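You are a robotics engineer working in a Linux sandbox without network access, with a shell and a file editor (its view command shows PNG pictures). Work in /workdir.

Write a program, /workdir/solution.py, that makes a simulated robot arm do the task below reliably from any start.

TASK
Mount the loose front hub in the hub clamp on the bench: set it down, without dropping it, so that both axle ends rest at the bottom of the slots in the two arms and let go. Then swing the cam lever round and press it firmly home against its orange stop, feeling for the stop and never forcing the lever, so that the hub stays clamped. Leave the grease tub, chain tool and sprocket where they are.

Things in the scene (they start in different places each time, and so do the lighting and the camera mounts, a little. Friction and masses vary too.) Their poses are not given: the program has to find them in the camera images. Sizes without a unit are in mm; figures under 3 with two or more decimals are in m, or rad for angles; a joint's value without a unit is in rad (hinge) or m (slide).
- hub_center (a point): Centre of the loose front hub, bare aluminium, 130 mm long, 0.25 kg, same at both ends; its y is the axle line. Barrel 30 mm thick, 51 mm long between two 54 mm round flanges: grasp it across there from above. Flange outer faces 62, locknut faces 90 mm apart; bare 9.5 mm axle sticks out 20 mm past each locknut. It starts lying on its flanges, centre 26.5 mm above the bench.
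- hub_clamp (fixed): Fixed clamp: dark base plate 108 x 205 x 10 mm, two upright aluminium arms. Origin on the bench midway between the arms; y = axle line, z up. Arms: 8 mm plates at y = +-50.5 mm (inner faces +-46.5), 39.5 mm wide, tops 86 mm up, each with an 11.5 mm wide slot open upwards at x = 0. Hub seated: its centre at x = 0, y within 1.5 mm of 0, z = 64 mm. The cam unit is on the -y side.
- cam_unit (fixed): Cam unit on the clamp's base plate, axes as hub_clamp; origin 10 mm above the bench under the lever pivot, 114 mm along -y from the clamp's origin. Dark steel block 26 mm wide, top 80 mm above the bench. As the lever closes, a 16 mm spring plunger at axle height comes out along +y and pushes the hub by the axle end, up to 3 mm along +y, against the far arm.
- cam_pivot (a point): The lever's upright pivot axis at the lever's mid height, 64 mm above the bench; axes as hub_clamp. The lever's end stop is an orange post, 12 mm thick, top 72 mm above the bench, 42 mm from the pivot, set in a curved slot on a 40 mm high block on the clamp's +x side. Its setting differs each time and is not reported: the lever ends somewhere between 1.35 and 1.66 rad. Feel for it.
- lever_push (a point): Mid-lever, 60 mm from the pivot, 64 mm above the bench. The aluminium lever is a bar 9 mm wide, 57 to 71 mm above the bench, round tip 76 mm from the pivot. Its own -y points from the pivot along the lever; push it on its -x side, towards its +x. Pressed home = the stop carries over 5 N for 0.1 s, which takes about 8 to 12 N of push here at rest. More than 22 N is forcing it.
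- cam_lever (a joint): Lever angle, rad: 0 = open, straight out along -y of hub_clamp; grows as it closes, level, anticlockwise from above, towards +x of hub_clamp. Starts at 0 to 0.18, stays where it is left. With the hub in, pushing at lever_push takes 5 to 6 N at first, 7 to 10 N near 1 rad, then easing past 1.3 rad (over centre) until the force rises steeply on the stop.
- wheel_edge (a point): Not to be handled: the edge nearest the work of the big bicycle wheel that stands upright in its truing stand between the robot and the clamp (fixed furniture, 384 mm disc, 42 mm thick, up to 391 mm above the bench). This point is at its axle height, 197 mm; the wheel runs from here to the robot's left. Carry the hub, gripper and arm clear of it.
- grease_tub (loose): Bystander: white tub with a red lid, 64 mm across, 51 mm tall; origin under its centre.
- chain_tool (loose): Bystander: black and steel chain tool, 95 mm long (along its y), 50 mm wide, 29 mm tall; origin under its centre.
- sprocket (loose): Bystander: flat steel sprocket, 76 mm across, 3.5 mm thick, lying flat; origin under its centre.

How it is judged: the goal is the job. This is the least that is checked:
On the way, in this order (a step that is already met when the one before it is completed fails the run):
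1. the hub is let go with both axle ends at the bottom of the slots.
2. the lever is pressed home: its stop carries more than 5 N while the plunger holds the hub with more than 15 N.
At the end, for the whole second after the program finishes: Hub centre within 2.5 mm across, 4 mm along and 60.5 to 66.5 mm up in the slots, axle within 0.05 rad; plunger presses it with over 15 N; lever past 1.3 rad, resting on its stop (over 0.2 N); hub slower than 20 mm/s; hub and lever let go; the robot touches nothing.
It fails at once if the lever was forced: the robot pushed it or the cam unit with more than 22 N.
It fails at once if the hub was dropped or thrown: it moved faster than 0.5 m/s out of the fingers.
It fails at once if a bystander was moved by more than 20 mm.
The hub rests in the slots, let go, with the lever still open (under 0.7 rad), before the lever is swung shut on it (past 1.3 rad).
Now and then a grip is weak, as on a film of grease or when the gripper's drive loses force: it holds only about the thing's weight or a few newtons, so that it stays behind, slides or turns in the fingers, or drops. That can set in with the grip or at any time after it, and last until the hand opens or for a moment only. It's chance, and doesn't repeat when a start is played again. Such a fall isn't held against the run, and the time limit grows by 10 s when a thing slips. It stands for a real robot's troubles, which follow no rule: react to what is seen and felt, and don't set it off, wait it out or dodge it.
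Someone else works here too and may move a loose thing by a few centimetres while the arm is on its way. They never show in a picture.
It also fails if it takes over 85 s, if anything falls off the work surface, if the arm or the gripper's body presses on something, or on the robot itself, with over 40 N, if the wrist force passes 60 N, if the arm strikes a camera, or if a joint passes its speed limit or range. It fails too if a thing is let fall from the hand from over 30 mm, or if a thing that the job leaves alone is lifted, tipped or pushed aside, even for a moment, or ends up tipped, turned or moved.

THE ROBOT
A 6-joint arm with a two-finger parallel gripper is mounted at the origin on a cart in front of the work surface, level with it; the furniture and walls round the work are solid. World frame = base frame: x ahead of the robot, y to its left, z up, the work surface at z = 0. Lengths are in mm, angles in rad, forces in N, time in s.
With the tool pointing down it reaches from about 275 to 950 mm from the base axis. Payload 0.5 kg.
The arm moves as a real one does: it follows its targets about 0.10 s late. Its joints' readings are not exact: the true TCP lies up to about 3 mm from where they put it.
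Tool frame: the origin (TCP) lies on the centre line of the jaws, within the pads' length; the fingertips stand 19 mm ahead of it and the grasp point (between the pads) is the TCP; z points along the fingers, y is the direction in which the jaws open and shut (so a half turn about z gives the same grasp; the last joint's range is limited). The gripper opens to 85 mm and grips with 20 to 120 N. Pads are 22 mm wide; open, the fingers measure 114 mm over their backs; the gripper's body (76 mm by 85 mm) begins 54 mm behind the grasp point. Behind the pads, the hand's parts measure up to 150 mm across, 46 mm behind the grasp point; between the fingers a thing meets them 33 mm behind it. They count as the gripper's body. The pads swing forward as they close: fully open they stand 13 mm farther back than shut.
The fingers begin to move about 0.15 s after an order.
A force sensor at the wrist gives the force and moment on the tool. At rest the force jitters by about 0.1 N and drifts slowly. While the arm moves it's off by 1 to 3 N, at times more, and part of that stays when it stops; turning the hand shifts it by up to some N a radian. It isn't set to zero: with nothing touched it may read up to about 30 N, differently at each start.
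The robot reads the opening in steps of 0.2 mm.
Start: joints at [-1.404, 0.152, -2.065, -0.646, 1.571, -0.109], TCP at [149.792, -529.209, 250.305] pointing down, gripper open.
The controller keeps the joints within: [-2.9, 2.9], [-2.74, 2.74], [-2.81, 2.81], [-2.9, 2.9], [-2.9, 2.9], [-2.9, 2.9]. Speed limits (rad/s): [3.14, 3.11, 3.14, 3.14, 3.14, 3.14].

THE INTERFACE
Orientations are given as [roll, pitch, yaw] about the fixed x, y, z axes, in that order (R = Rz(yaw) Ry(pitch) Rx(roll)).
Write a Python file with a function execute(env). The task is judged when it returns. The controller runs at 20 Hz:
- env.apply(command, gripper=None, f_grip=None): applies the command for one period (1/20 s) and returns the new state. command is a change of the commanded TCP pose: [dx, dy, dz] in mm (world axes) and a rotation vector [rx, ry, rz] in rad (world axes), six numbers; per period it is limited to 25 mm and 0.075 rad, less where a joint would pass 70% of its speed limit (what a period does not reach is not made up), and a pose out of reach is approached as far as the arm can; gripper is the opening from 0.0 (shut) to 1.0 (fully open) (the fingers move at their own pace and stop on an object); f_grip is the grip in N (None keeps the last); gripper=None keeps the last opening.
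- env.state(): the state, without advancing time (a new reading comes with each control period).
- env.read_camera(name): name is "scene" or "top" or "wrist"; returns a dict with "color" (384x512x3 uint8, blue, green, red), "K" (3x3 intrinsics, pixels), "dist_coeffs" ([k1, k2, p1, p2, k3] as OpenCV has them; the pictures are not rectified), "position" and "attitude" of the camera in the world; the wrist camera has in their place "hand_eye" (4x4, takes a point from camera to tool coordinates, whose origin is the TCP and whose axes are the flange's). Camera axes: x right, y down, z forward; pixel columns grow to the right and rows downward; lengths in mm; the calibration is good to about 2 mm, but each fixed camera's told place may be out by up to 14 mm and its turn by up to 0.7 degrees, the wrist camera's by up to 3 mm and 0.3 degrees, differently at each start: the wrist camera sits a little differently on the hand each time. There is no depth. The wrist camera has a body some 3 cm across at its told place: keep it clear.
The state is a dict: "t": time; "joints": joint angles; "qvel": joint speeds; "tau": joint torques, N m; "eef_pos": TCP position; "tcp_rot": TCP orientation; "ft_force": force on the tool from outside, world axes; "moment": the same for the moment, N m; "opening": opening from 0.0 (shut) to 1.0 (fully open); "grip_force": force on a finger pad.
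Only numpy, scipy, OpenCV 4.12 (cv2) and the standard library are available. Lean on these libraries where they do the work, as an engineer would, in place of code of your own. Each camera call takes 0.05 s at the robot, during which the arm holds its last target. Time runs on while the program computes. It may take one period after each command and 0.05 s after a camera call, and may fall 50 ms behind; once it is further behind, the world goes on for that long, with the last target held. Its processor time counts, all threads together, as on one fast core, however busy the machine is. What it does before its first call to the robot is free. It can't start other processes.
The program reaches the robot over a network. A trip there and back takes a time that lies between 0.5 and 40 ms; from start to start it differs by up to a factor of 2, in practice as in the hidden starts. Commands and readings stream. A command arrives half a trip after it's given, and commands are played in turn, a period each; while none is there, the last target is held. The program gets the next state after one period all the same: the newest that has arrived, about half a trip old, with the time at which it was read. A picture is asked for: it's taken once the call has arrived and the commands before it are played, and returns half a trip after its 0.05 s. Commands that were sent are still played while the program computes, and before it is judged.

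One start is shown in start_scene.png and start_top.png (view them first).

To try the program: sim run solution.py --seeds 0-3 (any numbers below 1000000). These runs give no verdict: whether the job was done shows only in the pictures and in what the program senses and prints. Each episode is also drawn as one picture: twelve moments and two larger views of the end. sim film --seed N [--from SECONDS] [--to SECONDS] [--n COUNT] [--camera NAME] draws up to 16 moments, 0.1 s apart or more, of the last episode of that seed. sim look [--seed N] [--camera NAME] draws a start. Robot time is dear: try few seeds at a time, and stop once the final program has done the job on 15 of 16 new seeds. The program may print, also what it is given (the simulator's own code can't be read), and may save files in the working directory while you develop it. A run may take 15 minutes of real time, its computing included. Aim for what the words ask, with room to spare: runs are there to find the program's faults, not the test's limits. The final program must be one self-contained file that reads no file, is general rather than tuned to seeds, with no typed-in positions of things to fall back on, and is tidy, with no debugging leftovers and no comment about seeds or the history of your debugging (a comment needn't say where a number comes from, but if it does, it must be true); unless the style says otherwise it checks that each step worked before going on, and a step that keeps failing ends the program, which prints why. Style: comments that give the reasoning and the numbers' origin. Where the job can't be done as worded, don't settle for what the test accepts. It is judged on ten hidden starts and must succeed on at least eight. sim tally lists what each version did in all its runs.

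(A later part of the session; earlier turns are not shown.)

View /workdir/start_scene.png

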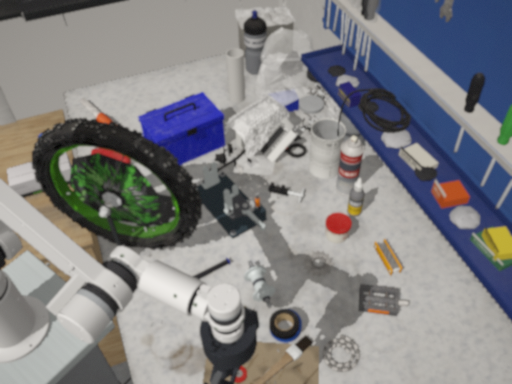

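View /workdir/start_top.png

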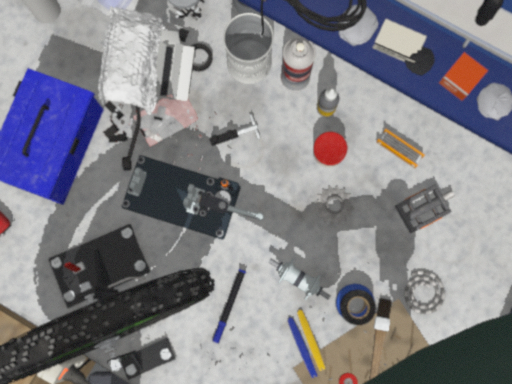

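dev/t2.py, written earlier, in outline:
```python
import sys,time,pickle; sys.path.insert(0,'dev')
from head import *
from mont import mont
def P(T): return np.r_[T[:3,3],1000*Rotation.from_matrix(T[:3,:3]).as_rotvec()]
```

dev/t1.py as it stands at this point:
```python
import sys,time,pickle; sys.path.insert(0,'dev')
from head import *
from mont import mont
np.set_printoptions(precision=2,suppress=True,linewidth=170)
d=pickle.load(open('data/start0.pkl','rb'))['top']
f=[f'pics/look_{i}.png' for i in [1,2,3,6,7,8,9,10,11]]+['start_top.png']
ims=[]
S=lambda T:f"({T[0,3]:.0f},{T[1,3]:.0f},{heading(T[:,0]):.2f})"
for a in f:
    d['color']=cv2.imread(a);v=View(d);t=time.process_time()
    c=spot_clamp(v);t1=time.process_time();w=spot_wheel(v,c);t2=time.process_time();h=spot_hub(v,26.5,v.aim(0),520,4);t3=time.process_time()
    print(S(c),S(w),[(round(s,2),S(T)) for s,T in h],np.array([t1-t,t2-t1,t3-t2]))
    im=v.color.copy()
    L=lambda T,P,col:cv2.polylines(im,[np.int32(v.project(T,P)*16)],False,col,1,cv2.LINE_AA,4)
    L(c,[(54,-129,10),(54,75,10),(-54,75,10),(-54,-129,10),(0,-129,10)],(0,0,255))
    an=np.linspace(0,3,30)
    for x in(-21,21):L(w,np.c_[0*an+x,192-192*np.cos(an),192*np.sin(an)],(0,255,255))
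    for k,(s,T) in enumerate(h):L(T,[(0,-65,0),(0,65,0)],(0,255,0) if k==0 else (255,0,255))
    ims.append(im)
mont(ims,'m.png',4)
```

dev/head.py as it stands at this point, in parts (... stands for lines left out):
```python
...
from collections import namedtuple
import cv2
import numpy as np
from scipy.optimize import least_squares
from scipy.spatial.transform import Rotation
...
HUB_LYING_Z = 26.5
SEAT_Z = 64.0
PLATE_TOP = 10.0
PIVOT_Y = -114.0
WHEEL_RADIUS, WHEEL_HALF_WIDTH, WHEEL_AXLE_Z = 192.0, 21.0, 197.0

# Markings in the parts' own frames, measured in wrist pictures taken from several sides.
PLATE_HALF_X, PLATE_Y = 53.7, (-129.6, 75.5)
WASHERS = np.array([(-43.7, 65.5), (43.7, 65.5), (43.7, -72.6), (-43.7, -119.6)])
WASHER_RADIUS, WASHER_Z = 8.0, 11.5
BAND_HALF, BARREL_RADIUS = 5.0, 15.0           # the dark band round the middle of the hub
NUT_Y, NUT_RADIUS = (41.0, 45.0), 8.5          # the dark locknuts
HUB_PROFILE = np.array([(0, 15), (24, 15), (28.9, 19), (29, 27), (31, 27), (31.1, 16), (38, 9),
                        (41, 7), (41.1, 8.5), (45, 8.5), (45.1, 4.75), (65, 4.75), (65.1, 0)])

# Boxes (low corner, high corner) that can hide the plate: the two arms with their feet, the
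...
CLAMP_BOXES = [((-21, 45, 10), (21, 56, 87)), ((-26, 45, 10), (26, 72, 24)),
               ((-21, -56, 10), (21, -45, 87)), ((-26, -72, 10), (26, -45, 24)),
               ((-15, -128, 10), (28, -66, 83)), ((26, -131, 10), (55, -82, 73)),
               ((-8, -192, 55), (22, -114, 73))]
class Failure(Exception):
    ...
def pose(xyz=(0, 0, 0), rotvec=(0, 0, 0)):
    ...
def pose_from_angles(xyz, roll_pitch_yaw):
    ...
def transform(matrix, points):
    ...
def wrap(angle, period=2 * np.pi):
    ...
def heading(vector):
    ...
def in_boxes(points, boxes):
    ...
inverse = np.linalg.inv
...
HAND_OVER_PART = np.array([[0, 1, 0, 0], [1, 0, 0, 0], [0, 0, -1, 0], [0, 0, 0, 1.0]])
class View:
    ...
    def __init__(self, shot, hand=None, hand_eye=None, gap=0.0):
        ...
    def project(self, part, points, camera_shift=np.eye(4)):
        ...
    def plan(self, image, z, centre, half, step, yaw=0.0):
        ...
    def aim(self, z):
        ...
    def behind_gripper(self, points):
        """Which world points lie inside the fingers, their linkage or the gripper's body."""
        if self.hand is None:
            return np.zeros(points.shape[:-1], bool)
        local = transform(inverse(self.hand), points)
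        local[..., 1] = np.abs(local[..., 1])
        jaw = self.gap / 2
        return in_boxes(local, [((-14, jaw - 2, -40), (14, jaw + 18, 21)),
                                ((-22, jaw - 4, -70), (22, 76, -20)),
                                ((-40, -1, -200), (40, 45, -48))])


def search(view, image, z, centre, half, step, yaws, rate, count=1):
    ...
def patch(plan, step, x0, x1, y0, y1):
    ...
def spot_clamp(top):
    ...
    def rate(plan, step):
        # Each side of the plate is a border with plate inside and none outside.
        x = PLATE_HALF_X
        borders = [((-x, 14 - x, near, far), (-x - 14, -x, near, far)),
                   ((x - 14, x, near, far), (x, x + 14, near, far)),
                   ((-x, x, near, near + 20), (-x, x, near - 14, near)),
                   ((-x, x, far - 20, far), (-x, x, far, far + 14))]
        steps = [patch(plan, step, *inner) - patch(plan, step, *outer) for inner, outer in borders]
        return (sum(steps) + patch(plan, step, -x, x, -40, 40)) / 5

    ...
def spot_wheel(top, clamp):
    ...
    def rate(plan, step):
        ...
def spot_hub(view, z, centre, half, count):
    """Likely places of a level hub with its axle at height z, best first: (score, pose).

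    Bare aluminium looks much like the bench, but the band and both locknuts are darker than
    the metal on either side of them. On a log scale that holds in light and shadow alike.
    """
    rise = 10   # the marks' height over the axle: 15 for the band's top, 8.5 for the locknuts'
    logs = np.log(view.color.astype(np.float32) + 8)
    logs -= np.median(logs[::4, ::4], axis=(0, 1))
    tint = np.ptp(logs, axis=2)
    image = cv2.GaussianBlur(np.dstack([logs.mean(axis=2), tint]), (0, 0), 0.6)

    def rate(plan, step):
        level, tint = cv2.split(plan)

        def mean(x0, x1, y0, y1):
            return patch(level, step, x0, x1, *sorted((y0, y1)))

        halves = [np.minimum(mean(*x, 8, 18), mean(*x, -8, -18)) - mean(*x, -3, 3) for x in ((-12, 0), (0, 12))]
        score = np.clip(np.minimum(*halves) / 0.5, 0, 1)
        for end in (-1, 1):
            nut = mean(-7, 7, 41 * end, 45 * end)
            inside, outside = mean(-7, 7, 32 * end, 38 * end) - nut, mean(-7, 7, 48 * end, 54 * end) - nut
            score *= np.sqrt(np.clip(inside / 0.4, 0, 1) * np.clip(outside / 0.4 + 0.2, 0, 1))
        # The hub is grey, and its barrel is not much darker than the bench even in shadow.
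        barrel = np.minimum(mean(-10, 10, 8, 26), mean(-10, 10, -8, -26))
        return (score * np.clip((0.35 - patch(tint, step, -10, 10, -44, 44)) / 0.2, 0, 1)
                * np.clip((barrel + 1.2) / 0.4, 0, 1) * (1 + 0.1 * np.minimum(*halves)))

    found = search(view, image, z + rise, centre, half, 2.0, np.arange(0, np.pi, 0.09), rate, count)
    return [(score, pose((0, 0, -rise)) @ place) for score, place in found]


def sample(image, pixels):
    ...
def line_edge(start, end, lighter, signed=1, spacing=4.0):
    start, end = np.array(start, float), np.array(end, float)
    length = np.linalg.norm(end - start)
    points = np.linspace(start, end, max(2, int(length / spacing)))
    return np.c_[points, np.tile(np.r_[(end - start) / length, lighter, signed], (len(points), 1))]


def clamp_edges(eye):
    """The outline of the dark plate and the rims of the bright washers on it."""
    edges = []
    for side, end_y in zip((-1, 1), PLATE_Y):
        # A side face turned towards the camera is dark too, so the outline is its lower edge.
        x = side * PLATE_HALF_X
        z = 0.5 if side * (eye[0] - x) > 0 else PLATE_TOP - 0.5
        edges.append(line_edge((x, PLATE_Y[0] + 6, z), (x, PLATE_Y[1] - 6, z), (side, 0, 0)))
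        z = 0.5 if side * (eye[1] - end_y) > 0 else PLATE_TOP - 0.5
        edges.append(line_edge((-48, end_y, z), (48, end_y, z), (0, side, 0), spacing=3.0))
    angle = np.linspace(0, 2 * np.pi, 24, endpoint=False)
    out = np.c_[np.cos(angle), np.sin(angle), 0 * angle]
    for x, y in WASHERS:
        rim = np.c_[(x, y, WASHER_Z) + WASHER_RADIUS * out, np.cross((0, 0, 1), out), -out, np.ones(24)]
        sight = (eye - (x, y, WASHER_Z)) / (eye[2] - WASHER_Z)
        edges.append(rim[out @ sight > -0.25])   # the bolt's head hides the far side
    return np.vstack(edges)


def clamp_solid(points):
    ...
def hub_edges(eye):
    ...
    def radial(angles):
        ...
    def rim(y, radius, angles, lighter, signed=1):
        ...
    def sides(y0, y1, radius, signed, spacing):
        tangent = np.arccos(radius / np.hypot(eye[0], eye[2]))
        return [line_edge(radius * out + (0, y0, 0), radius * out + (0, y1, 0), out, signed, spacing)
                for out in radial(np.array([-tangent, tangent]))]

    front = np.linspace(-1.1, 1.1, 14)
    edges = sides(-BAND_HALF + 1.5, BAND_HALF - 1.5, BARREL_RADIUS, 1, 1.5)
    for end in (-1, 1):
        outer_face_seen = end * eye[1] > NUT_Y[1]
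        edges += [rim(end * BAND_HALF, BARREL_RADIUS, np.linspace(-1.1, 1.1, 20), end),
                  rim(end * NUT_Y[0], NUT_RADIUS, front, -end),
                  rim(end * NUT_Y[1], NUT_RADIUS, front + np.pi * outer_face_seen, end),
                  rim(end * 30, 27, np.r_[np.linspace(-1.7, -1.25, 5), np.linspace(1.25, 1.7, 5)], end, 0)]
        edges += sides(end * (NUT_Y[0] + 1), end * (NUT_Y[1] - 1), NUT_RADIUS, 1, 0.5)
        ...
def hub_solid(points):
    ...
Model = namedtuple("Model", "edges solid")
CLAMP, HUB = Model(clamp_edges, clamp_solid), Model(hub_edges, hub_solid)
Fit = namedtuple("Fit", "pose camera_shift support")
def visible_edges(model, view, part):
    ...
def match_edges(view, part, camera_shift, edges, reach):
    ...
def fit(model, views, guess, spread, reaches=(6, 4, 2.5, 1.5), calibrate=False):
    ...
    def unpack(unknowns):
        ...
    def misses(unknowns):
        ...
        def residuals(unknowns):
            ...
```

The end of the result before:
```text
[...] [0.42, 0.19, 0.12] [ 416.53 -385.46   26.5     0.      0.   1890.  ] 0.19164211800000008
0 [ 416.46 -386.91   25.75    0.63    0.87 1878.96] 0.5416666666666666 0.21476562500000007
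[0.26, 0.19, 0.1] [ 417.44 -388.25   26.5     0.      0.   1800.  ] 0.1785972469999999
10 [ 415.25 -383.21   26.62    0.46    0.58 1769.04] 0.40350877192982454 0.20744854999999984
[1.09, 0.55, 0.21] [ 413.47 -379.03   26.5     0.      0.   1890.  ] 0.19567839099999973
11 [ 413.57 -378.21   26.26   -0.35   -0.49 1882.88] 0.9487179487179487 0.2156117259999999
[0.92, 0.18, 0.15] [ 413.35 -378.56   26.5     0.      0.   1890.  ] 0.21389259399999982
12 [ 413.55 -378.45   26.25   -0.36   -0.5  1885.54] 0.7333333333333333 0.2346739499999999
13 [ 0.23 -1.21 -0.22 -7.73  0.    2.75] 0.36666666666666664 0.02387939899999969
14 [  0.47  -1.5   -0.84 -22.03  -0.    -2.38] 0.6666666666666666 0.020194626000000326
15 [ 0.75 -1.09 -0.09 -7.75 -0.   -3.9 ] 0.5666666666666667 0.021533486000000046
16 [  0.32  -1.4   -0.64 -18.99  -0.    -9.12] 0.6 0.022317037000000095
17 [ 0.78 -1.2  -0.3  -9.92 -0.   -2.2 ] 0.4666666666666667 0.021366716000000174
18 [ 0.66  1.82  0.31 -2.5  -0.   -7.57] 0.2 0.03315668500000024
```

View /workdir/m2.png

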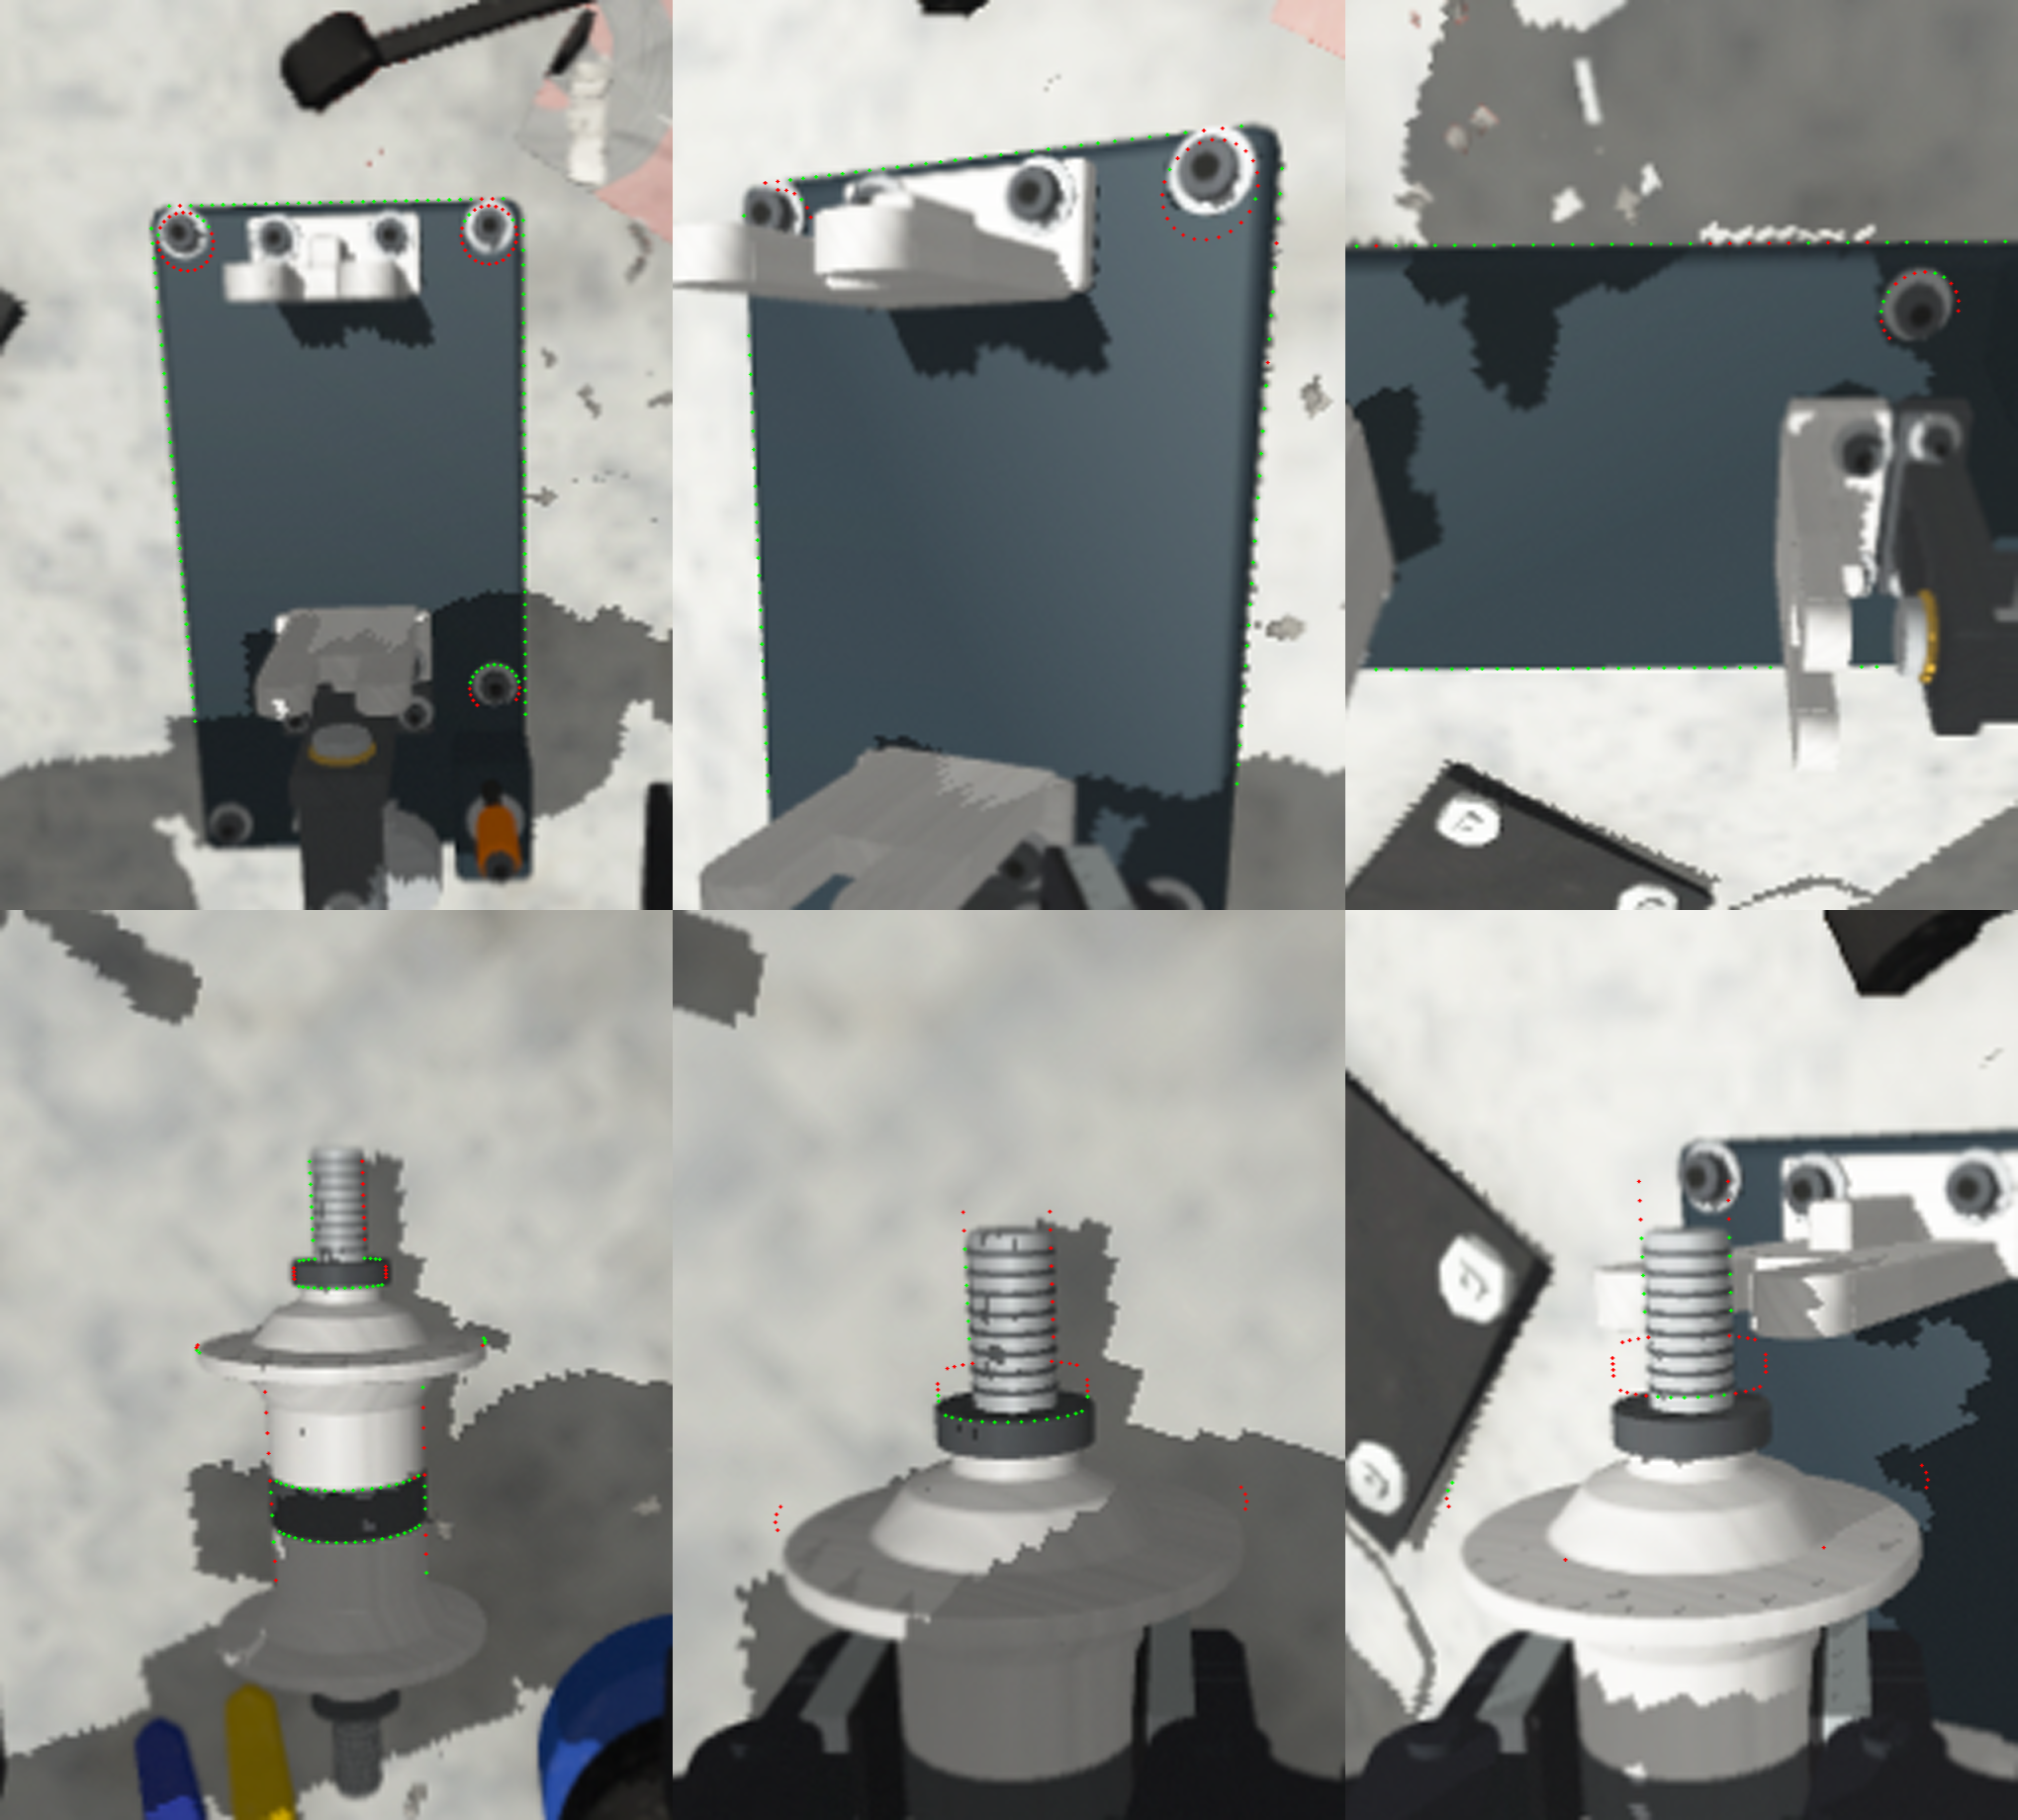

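```bash
cd /workdir; python3 - <<'E'
s=open('dev/head.py').read()
s=s.replace('''        return in_boxes(local, [((-14, jaw - 2, -40), (14, jaw + 18, 21)),
                                ((-22, jaw - 4, -70), (22, 76, -20)),
                                ((-40, -1, -200), (40, 45, -48))])''','''        return in_boxes(local, [((-13, jaw, -40), (13, jaw + 16, 20)),
                                ((-20, jaw, -70), (20, 76, -20)),
                                ((-20, -1, -70), (20, 76, -44)),
                                ((-36, -1, -200), (36, 45, -72))])''')
s=s.replace("PLATE_HALF_X, PLATE_Y = 53.7, (-129.6, 75.5)","PLATE_HALF_X, PLATE_Y = 53.7, (-129.6, 73.5)\nZ0,Z1=0.5,9.5").replace("= 8.0, 11.5","= 7.0, 11.5").replace("z = 0.5 if","z = Z0 if").replace("else PLATE_TOP - 0.5","else Z1")
open('dev/head.py','w').write(s)
E
cat > dev/t3.py <<'E'
from t2 import *
import head
HE=sh[0]['wrist']['hand_eye']@D
views=[V(i,HE) for i in (1,2,3,4,5,6,7,8,9,10)]
def setp(p):
    head.PLATE_HALF_X=p[0];head.PLATE_Y=(p[1],p[2]);head.Z0,head.Z1=p[3:5];head.WASHER_RADIUS,head.WASHER_Z=p[5:7]
    head.WASHERS=np.array([(-p[7],p[8]),(p[7],p[8]),(p[7],p[9]),(-p[7],p[10])])
p=np.array([53.7,-129.6,73.5,.5,9.5,7,11.5,43.7,65.5,-72.6,-119.6])
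def calib(model,views,Ts,setp,p,sig):
  p0=p.copy()
  for reach in(4,3,2,1.5,1.5):
    setp(p);J=[];r=[]
    for v,T in zip(views,Ts):
        eye=transform(inverse(T),v.camera[:3,3]);setp(p);E=model.edges(eye);vis=visible_edges(model,v,T)
        idx=[np.argmin(np.abs(E-e).sum(1)) for e in vis];m,n,ok=match_edges(v,T,np.eye(4),vis,reach)
        f=lambda E:((v.project(T,E[idx,:3])-m)*n).sum(1)
        r0=f(E);cols=[]
        for k in range(len(p)):
            q=p.copy();q[k]+=1e-5;setp(q);cols.append((f(model.edges(eye))-r0)/1e-5)
        J.append(np.array(cols).T[ok]);r.append(r0[ok])
    J=np.vstack(J);r=np.concatenate(r)
    o=least_squares(lambda d:np.r_[J@d+r,(p+d-p0)/sig*.5],0*p,loss='cauchy',f_scale=.3*reach);p=p+o.x
    print(p,np.median(abs(o.fun)))
  setp(p);return p
p=calib(CLAMP,views,[C]*10,setp,p,3)
for i in (1,2,3,4,5,6,7,8,9,18):
    f=fit(CLAMP,[V(i,HE)],C@pose((2,-2,1),(0,0,.01)),[10,10,3,.003,.003,.05]);print(i,P(inverse(C)@f.pose),round(f.support,2))
for I in ((3,6),(4,9),(3,9),(2,3,6,7,9)):
    f=fit(CLAMP,[V(i) for i in I],C@pose((2,-2,1),(0,0,.01)),[10,10,3,.003,.003,.05],calibrate=True);print(I,P(inverse(C)@f.pose),P(f.camera_shift),P(D),f.support)
ims=[draw(CLAMP,V(i,HE),C) for i in(2,4,7)]
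H=pose((413.57,-378.3,26.5),(0,0,1.884))
views=[V(i,HE) for i in (11,12,13,15,16,17,18)]
G=inverse(V(14).hand)@H
def seth(p): head.BAND_HALF,head.BARREL_RADIUS=p[:2];head.NUT_Y=(p[2],p[3]);head.NUT_RADIUS=p[4]
p=np.array([5,15,41,45,8.5])
for k in range(3):
    fs=[fit(HUB,[v],H if j<3 else v.hand@G,[2,4,2,.02,1e-4,.02]) for j,v in enumerate(views)]
    p=calib(HUB,views,[f.pose for f in fs],seth,p,2)
for j,(v,f) in enumerate(zip(views,fs)):print(P(inverse(H if j<3 else v.hand@HAND_OVER_PART)@f.pose),f.support)
ims+=[draw(HUB,views[j],fs[j].pose) for j in(0,3,6)]
mont(ims,'m2.png')
E
cd dev; ln -sf ../data data; python3 t3.py; mv m2.png ..
```

View /workdir/m2.png

```text
[  53.84 -131.29   72.87    3.4     7.14    7.1    11.25   43.87   65.35  -72.97 -119.83] 0.20385071795816845
[  53.87 -131.26   72.84    3.54    7.02    7.09   11.24   43.88   65.34  -72.93 -119.83] 0.2123243726207878
[  53.85 -131.27   72.88    3.57    6.98    7.1    11.24   43.88   65.34  -72.94 -119.82] 0.2039880457872643
[  53.85 -131.27   72.91    3.59    6.94    7.1    11.25   43.87   65.34  -72.93 -119.81] 0.19954837415551982
[  53.86 -131.27   72.9     3.6     6.93    7.1    11.25   43.87   65.35  -72.94 -119.81] 0.19676420845737938
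1 [ 0.13 -0.52  0.69 -0.12  0.02  0.92] 1.0
2 [ 0.07 -0.19  0.2   0.18 -0.03  2.21] 0.96
3 [ 0.05 -0.06  0.19  0.03 -0.07  2.85] 0.93
4 [ 0.41 -0.2   0.62 -0.15 -0.05  2.85] 0.91
5 [ 0.49 -0.23  0.58 -0.07 -0.09  2.43] 1.0
6 [ 0.1  -0.19  1.26  0.01  0.62  0.28] 0.97
7 [ 0.02  0.33 -0.02  0.33 -0.03  2.47] 0.99
8 [-0.11  0.29 -0.35  0.41 -0.19  1.9 ] 0.97
9 [-0.06 -0.14  0.48 -0.14  0.34  1.89] 0.95
18 [ 0.39 -0.05  0.11  0.02 -0.06  3.99] 0.78
(3, 6) [0.18 0.2  1.23 0.15 0.32 5.93] [-0.15 -0.77 -0.18  1.87 -0.01  0.22] [-0.44 -1.35  0.39 -0.34  1.52  5.3 ] 0.9347826086956522
(4, 9) [0.38 0.1  1.41 0.05 0.12 5.63] [-0.32 -0.99 -0.21  1.29  0.01  0.14] [-0.44 -1.35  0.39 -0.34  1.52  5.3 ] 0.9244444444444444
(3, 9) [ 0.09  0.04  1.24  0.37 -0.07  5.57] [-0.3  -0.85 -0.28  0.75  0.15  0.57] [-0.44 -1.35  0.39 -0.34  1.52  5.3 ] 0.9372384937238494
(2, 3, 6, 7, 9) [0.05 0.08 0.47 0.3  0.47 5.4 ] [-0.61 -1.17  0.26  1.17  2.26  1.75] [-0.44 -1.35  0.39 -0.34  1.52  5.3 ] 0.9605442176870749
Traceback (most recent call last):
  File "/workdir/dev/t3.py", line 38, in <module>
    p=calib(HUB,views,[f.pose for f in fs],seth,p,2)
  File "/workdir/dev/t3.py", line 19, in calib
    q=p.copy();q[k]+=1e-5;setp(q);cols.append((f(model.edges(eye))-r0)/1e-5)
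                                               ~^^^^^^^^^^^^^^^^^^
  File "/workdir/dev/t3.py", line 16, in <lambda>
    f=lambda E:((v.project(T,E[idx,:3])-m)*n).sum(1)
                             ~^^^^^^^^
IndexError: index 184 is out of bounds for axis 0 with size 184
mv: cannot stat 'm2.png': No such file or directory
```

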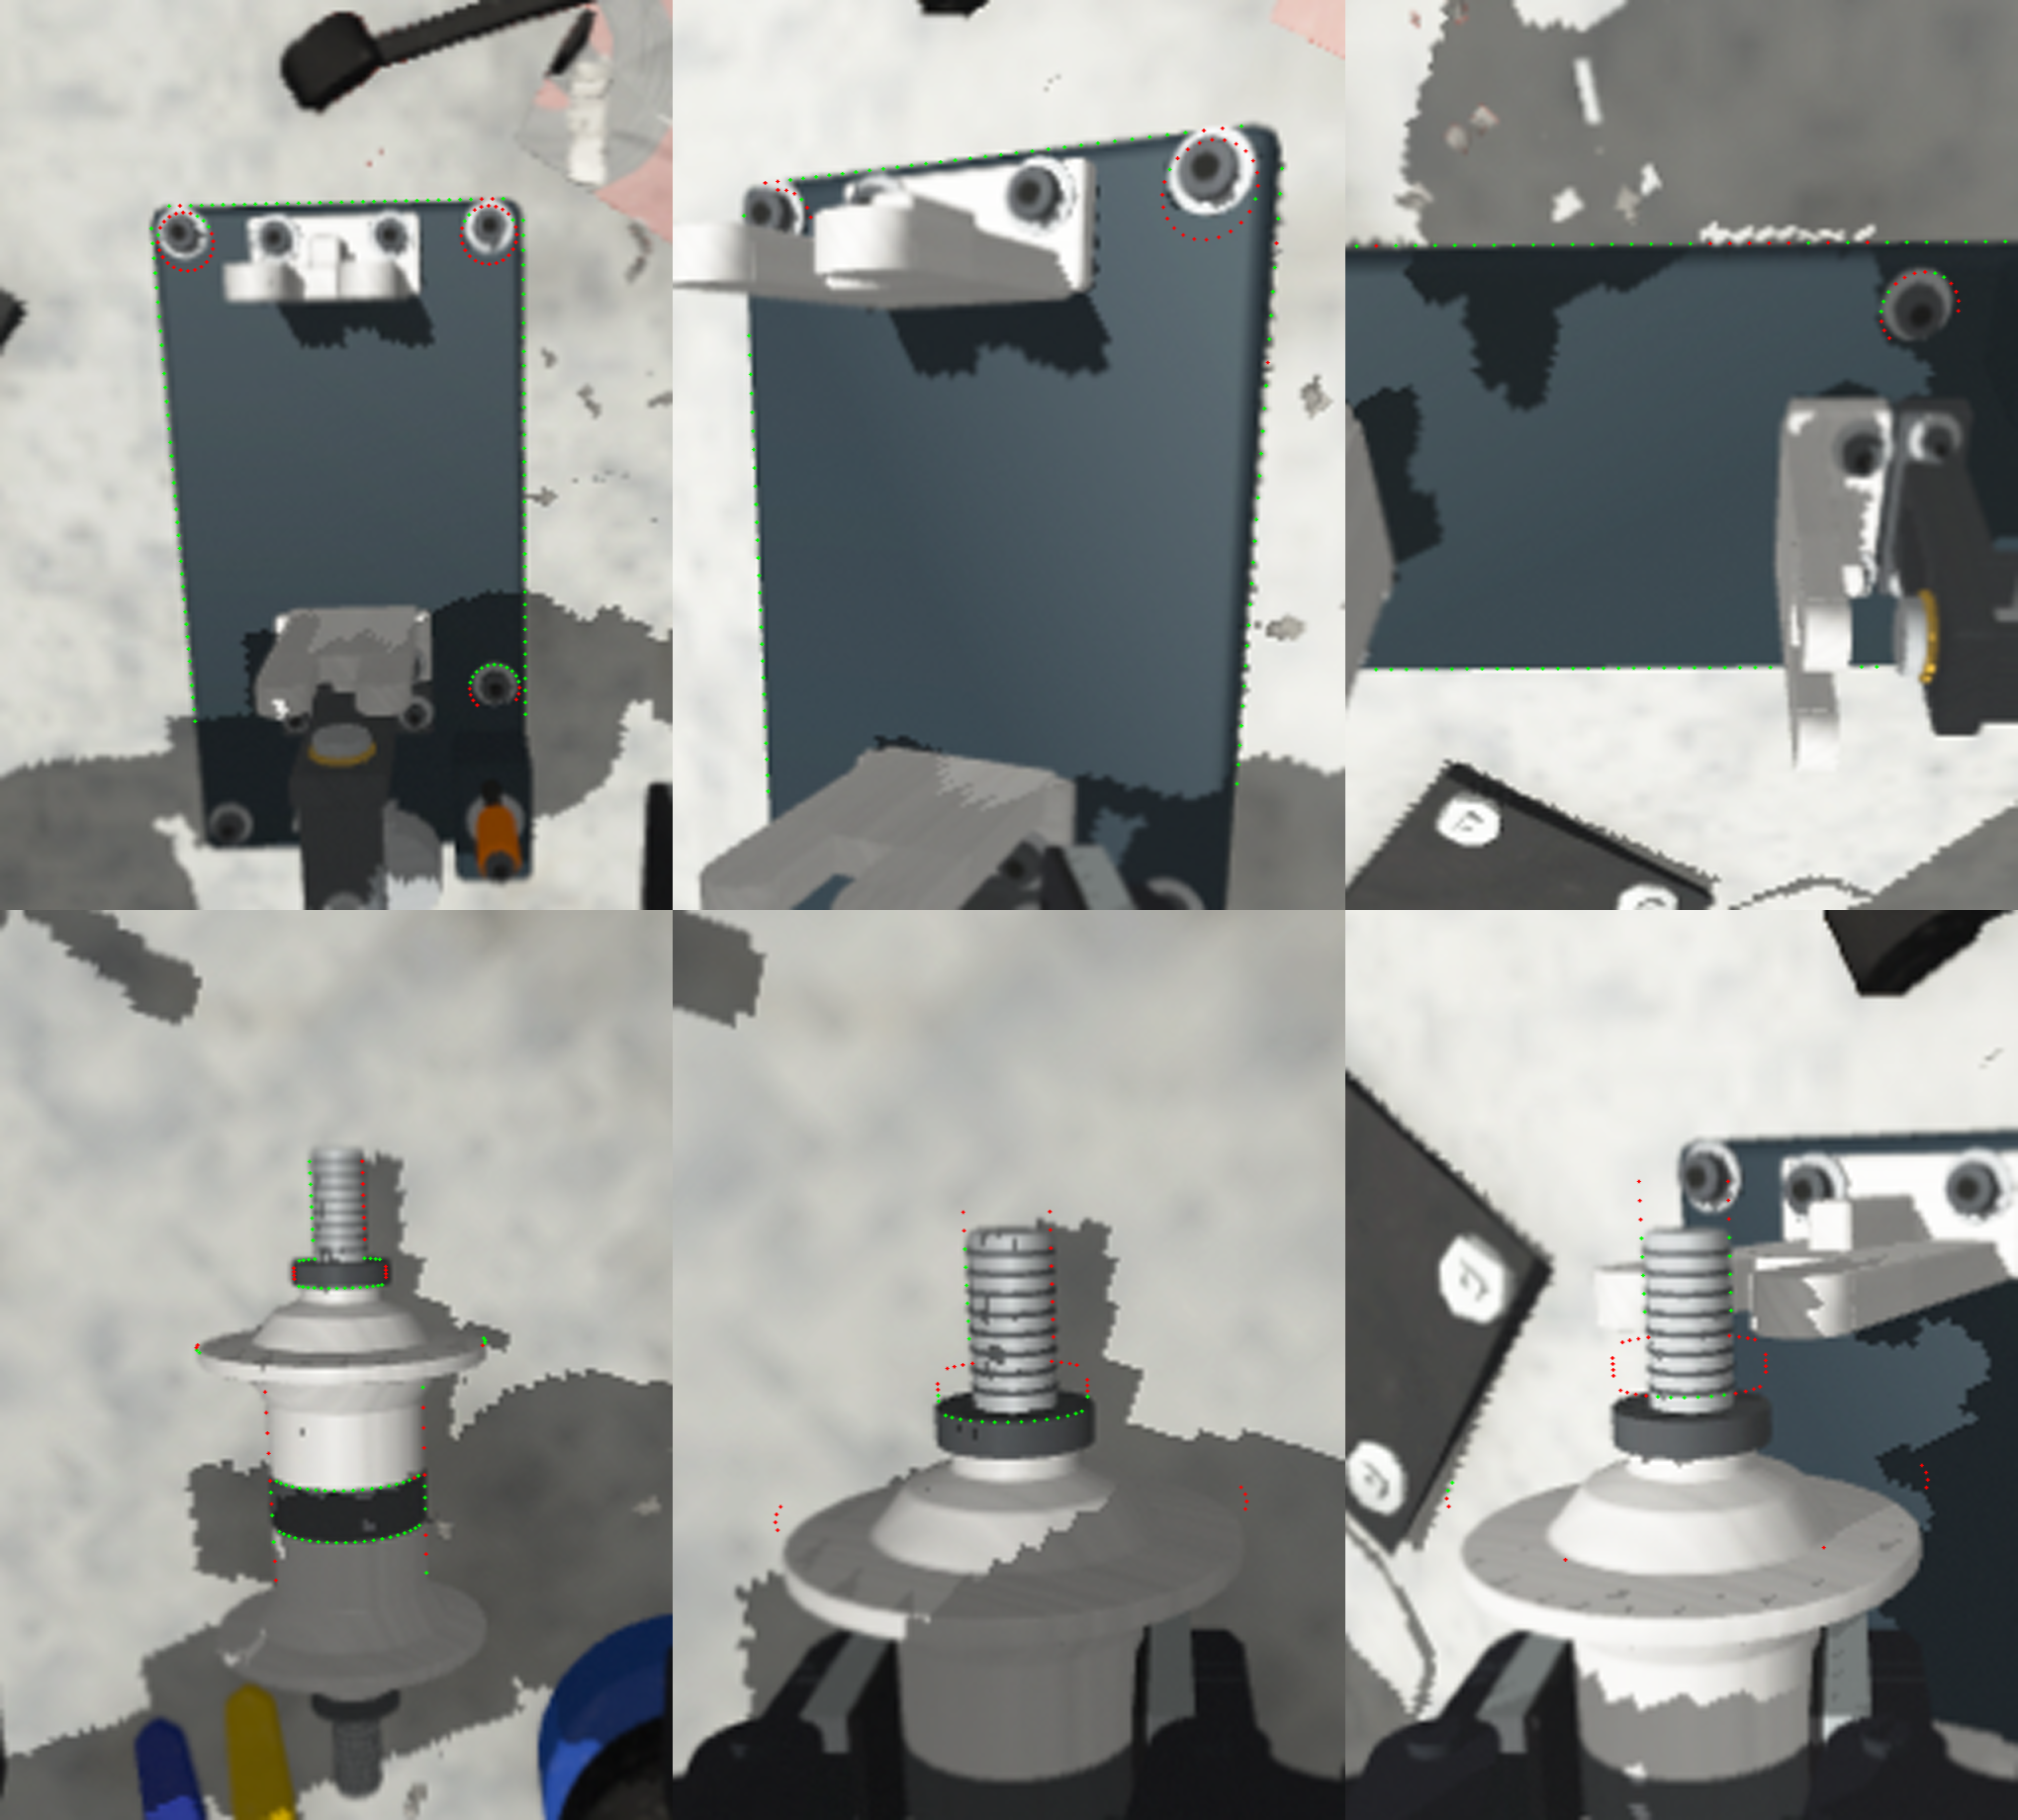

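```bash
cd /workdir; python3 - <<'E'
s=open('dev/head.py').read()
s=s.replace("max(2, int(length / spacing))","max(2, round(length / spacing))")
s=s.replace("end * (NUT_Y[1] - 1), NUT_RADIUS, 1, 0.5)","end * (NUT_Y[1] - 1), NUT_RADIUS, 1, 0.45)")
s=s.replace("return (sum(steps) + patch(plan, step, -x, x, -40, 40)) / 5","return (np.mean(steps, axis=0) + np.min(steps, axis=0) + patch(plan, step, -x, x, -40, 40)) / 3")
s=s.replace('''    image = cv2.GaussianBlur(np.dstack([logs.mean(axis=2), tint]), (0, 0), 0.6)
''','''    image = cv2.GaussianBlur(np.dstack([logs.mean(axis=2), tint]), (0, 0), 0.6)
''')
s=s.replace('''        # The hub is grey, and its barrel is not much darker than the bench even in shadow.
        barrel = np.minimum(mean(-10, 10, 8, 26), mean(-10, 10, -8, -26))
        return (score * np.clip((0.35 - patch(tint, step, -10, 10, -44, 44)) / 0.2, 0, 1)
                * np.clip((barrel + 1.2) / 0.4, 0, 1) * (1 + 0.1 * np.minimum(*halves)))
''','''        # Unlike most clutter the hub is grey, with no other dark marks along its barrel.
        marks = cv2.morphologyEx(level, cv2.MORPH_BLACKHAT, np.ones((7, 7)))
        marks = np.maximum(patch(marks, step, -10, 10, 10, 26), patch(marks, step, -10, 10, -26, -10))
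        return (score * np.clip((0.35 - patch(tint, step, -10, 10, -44, 44)) / 0.2, 0, 1)
                * np.exp(-marks / 0.1))
''')
open('dev/head.py','w').write(s)
E
python3 dev/t1.py; python3 dev/t3.py | tail -22
```

View /workdir/m2.png

```text
(577,-139,-0.50) (410,-214,0.44) [(0.56, '(420,-380,1.98)'), (0.4, '(778,-117,2.97)'), (0.34, '(888,-142,0.90)'), (0.32, '(646,-48,2.43)')] [0.38 0.14 1.  ]
(598,-80,-0.20) (429,-196,0.43) [(0.96, '(886,-137,1.53)'), (0.42, '(728,-33,0.18)'), (0.41, '(701,-6,1.62)'), (0.37, '(446,-332,2.79)')] [0.34 0.14 1.03]
(575,-129,-0.44) (428,-204,0.50) [(0.32, '(896,-126,2.34)'), (0.32, '(686,-22,1.62)'), (0.32, '(854,-104,0.00)'), (0.23, '(712,-48,0.18)')] [0.34 0.14 1.01]
(570,-138,-0.30) (424,-217,0.40) [(0.37, '(794,-108,3.06)'), (0.35, '(893,-131,0.90)'), (0.34, '(426,-350,2.52)'), (0.32, '(716,-55,0.18)')] [0.34 0.14 1.01]
(571,-102,-0.44) (395,-197,0.42) [(0.62, '(411,-339,2.79)'), (0.5, '(630,-23,2.70)'), (0.49, '(865,-108,0.99)'), (0.4, '(762,-86,0.00)')] [0.35 0.13 0.96]
(583,-102,-0.38) (378,-619,0.59) [(0.54, '(422,-352,2.88)'), (0.47, '(880,-123,0.90)'), (0.38, '(674,-23,1.62)'), (0.31, '(698,-48,0.18)')] [0.33 0.13 0.96]
(340,-687,-1.62) (255,-665,-0.15) [(0.41, '(415,-317,2.88)'), (0.33, '(700,-24,1.62)'), (0.32, '(673,-37,2.70)'), (0.3, '(725,-49,0.18)')] [0.33 0.13 0.96]
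(595,-72,-0.40) (426,-186,0.40) [(0.92, '(884,-130,1.44)'), (0.48, '(426,-331,2.34)'), (0.36, '(725,-17,0.18)'), (0.25, '(698,8,1.80)')] [0.31 0.12 0.95]
(561,-82,-0.22) (415,-200,0.50) [(0.68, '(405,-350,2.07)'), (0.43, '(776,-90,3.06)'), (0.43, '(878,-112,0.90)'), (0.37, '(261,90,1.98)')] [0.34 0.13 0.96]
(563,-111,-0.30) (399,-202,0.40) [(0.57, '(402,-353,2.61)'), (0.56, '(896,-167,0.81)'), (0.48, '(863,-138,0.90)'), (0.34, '(255,92,1.98)')] [0.34 0.13 1.  ]
[ 5.04 15.09 41.17 45.12  9.11] 0.3185287521276249
[ 5.02 15.07 41.14 45.26  9.13] 0.2900846998820876
[ 5.02 15.05 41.15 45.23  9.15] 0.2559594497657576
[ 5.03 15.04 41.14 45.22  9.16] 0.2334443990577286
[ 5.03 15.04 41.14 45.22  9.16] 0.2299366534203138
[ 5.03 15.12 41.15 45.25  9.18] 0.25447284702381057
[ 5.02 15.11 41.14 45.28  9.18] 0.2412476152377486
[ 5.03 15.08 41.12 45.28  9.18] 0.19216513633726803
[ 5.04 15.07 41.12 45.27  9.18] 0.18072021007536604
[ 5.04 15.08 41.12 45.27  9.18] 0.18048773705961946
[ 5.04 15.15 41.18 45.25  9.17] 0.3412091434001973
[ 5.02 15.12 41.14 45.31  9.16] 0.28289860898540187
[ 5.03 15.11 41.12 45.28  9.19] 0.2039586718221863
[ 5.03 15.1  41.12 45.26  9.2 ] 0.18931055879179717
[ 5.03 15.1  41.12 45.26  9.2 ] 0.18758739789190298
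[ 0.16  0.06 -0.84 -4.75  0.   -3.23] 0.9910714285714286
[ 0.02  0.11 -0.71 -0.13  0.   -1.14] 0.9634146341463414
[-0.24 -0.11 -0.3  -1.32 -0.   -1.31] 0.9615384615384616
[  -0.98   -5.89   -2.16    1.69    8.33 3136.2 ] 0.43902439024390244
[  -2.09   -6.21   -2.32    1.7     8.47 3141.17] 0.23809523809523808
[   -2.23    -6.3     -2.26    -1.71    -6.86 -3141.03] 0.2619047619047619
[  -2.57   -6.28   -2.13    1.7     8.99 3141.12] 0.2926829268292683
```

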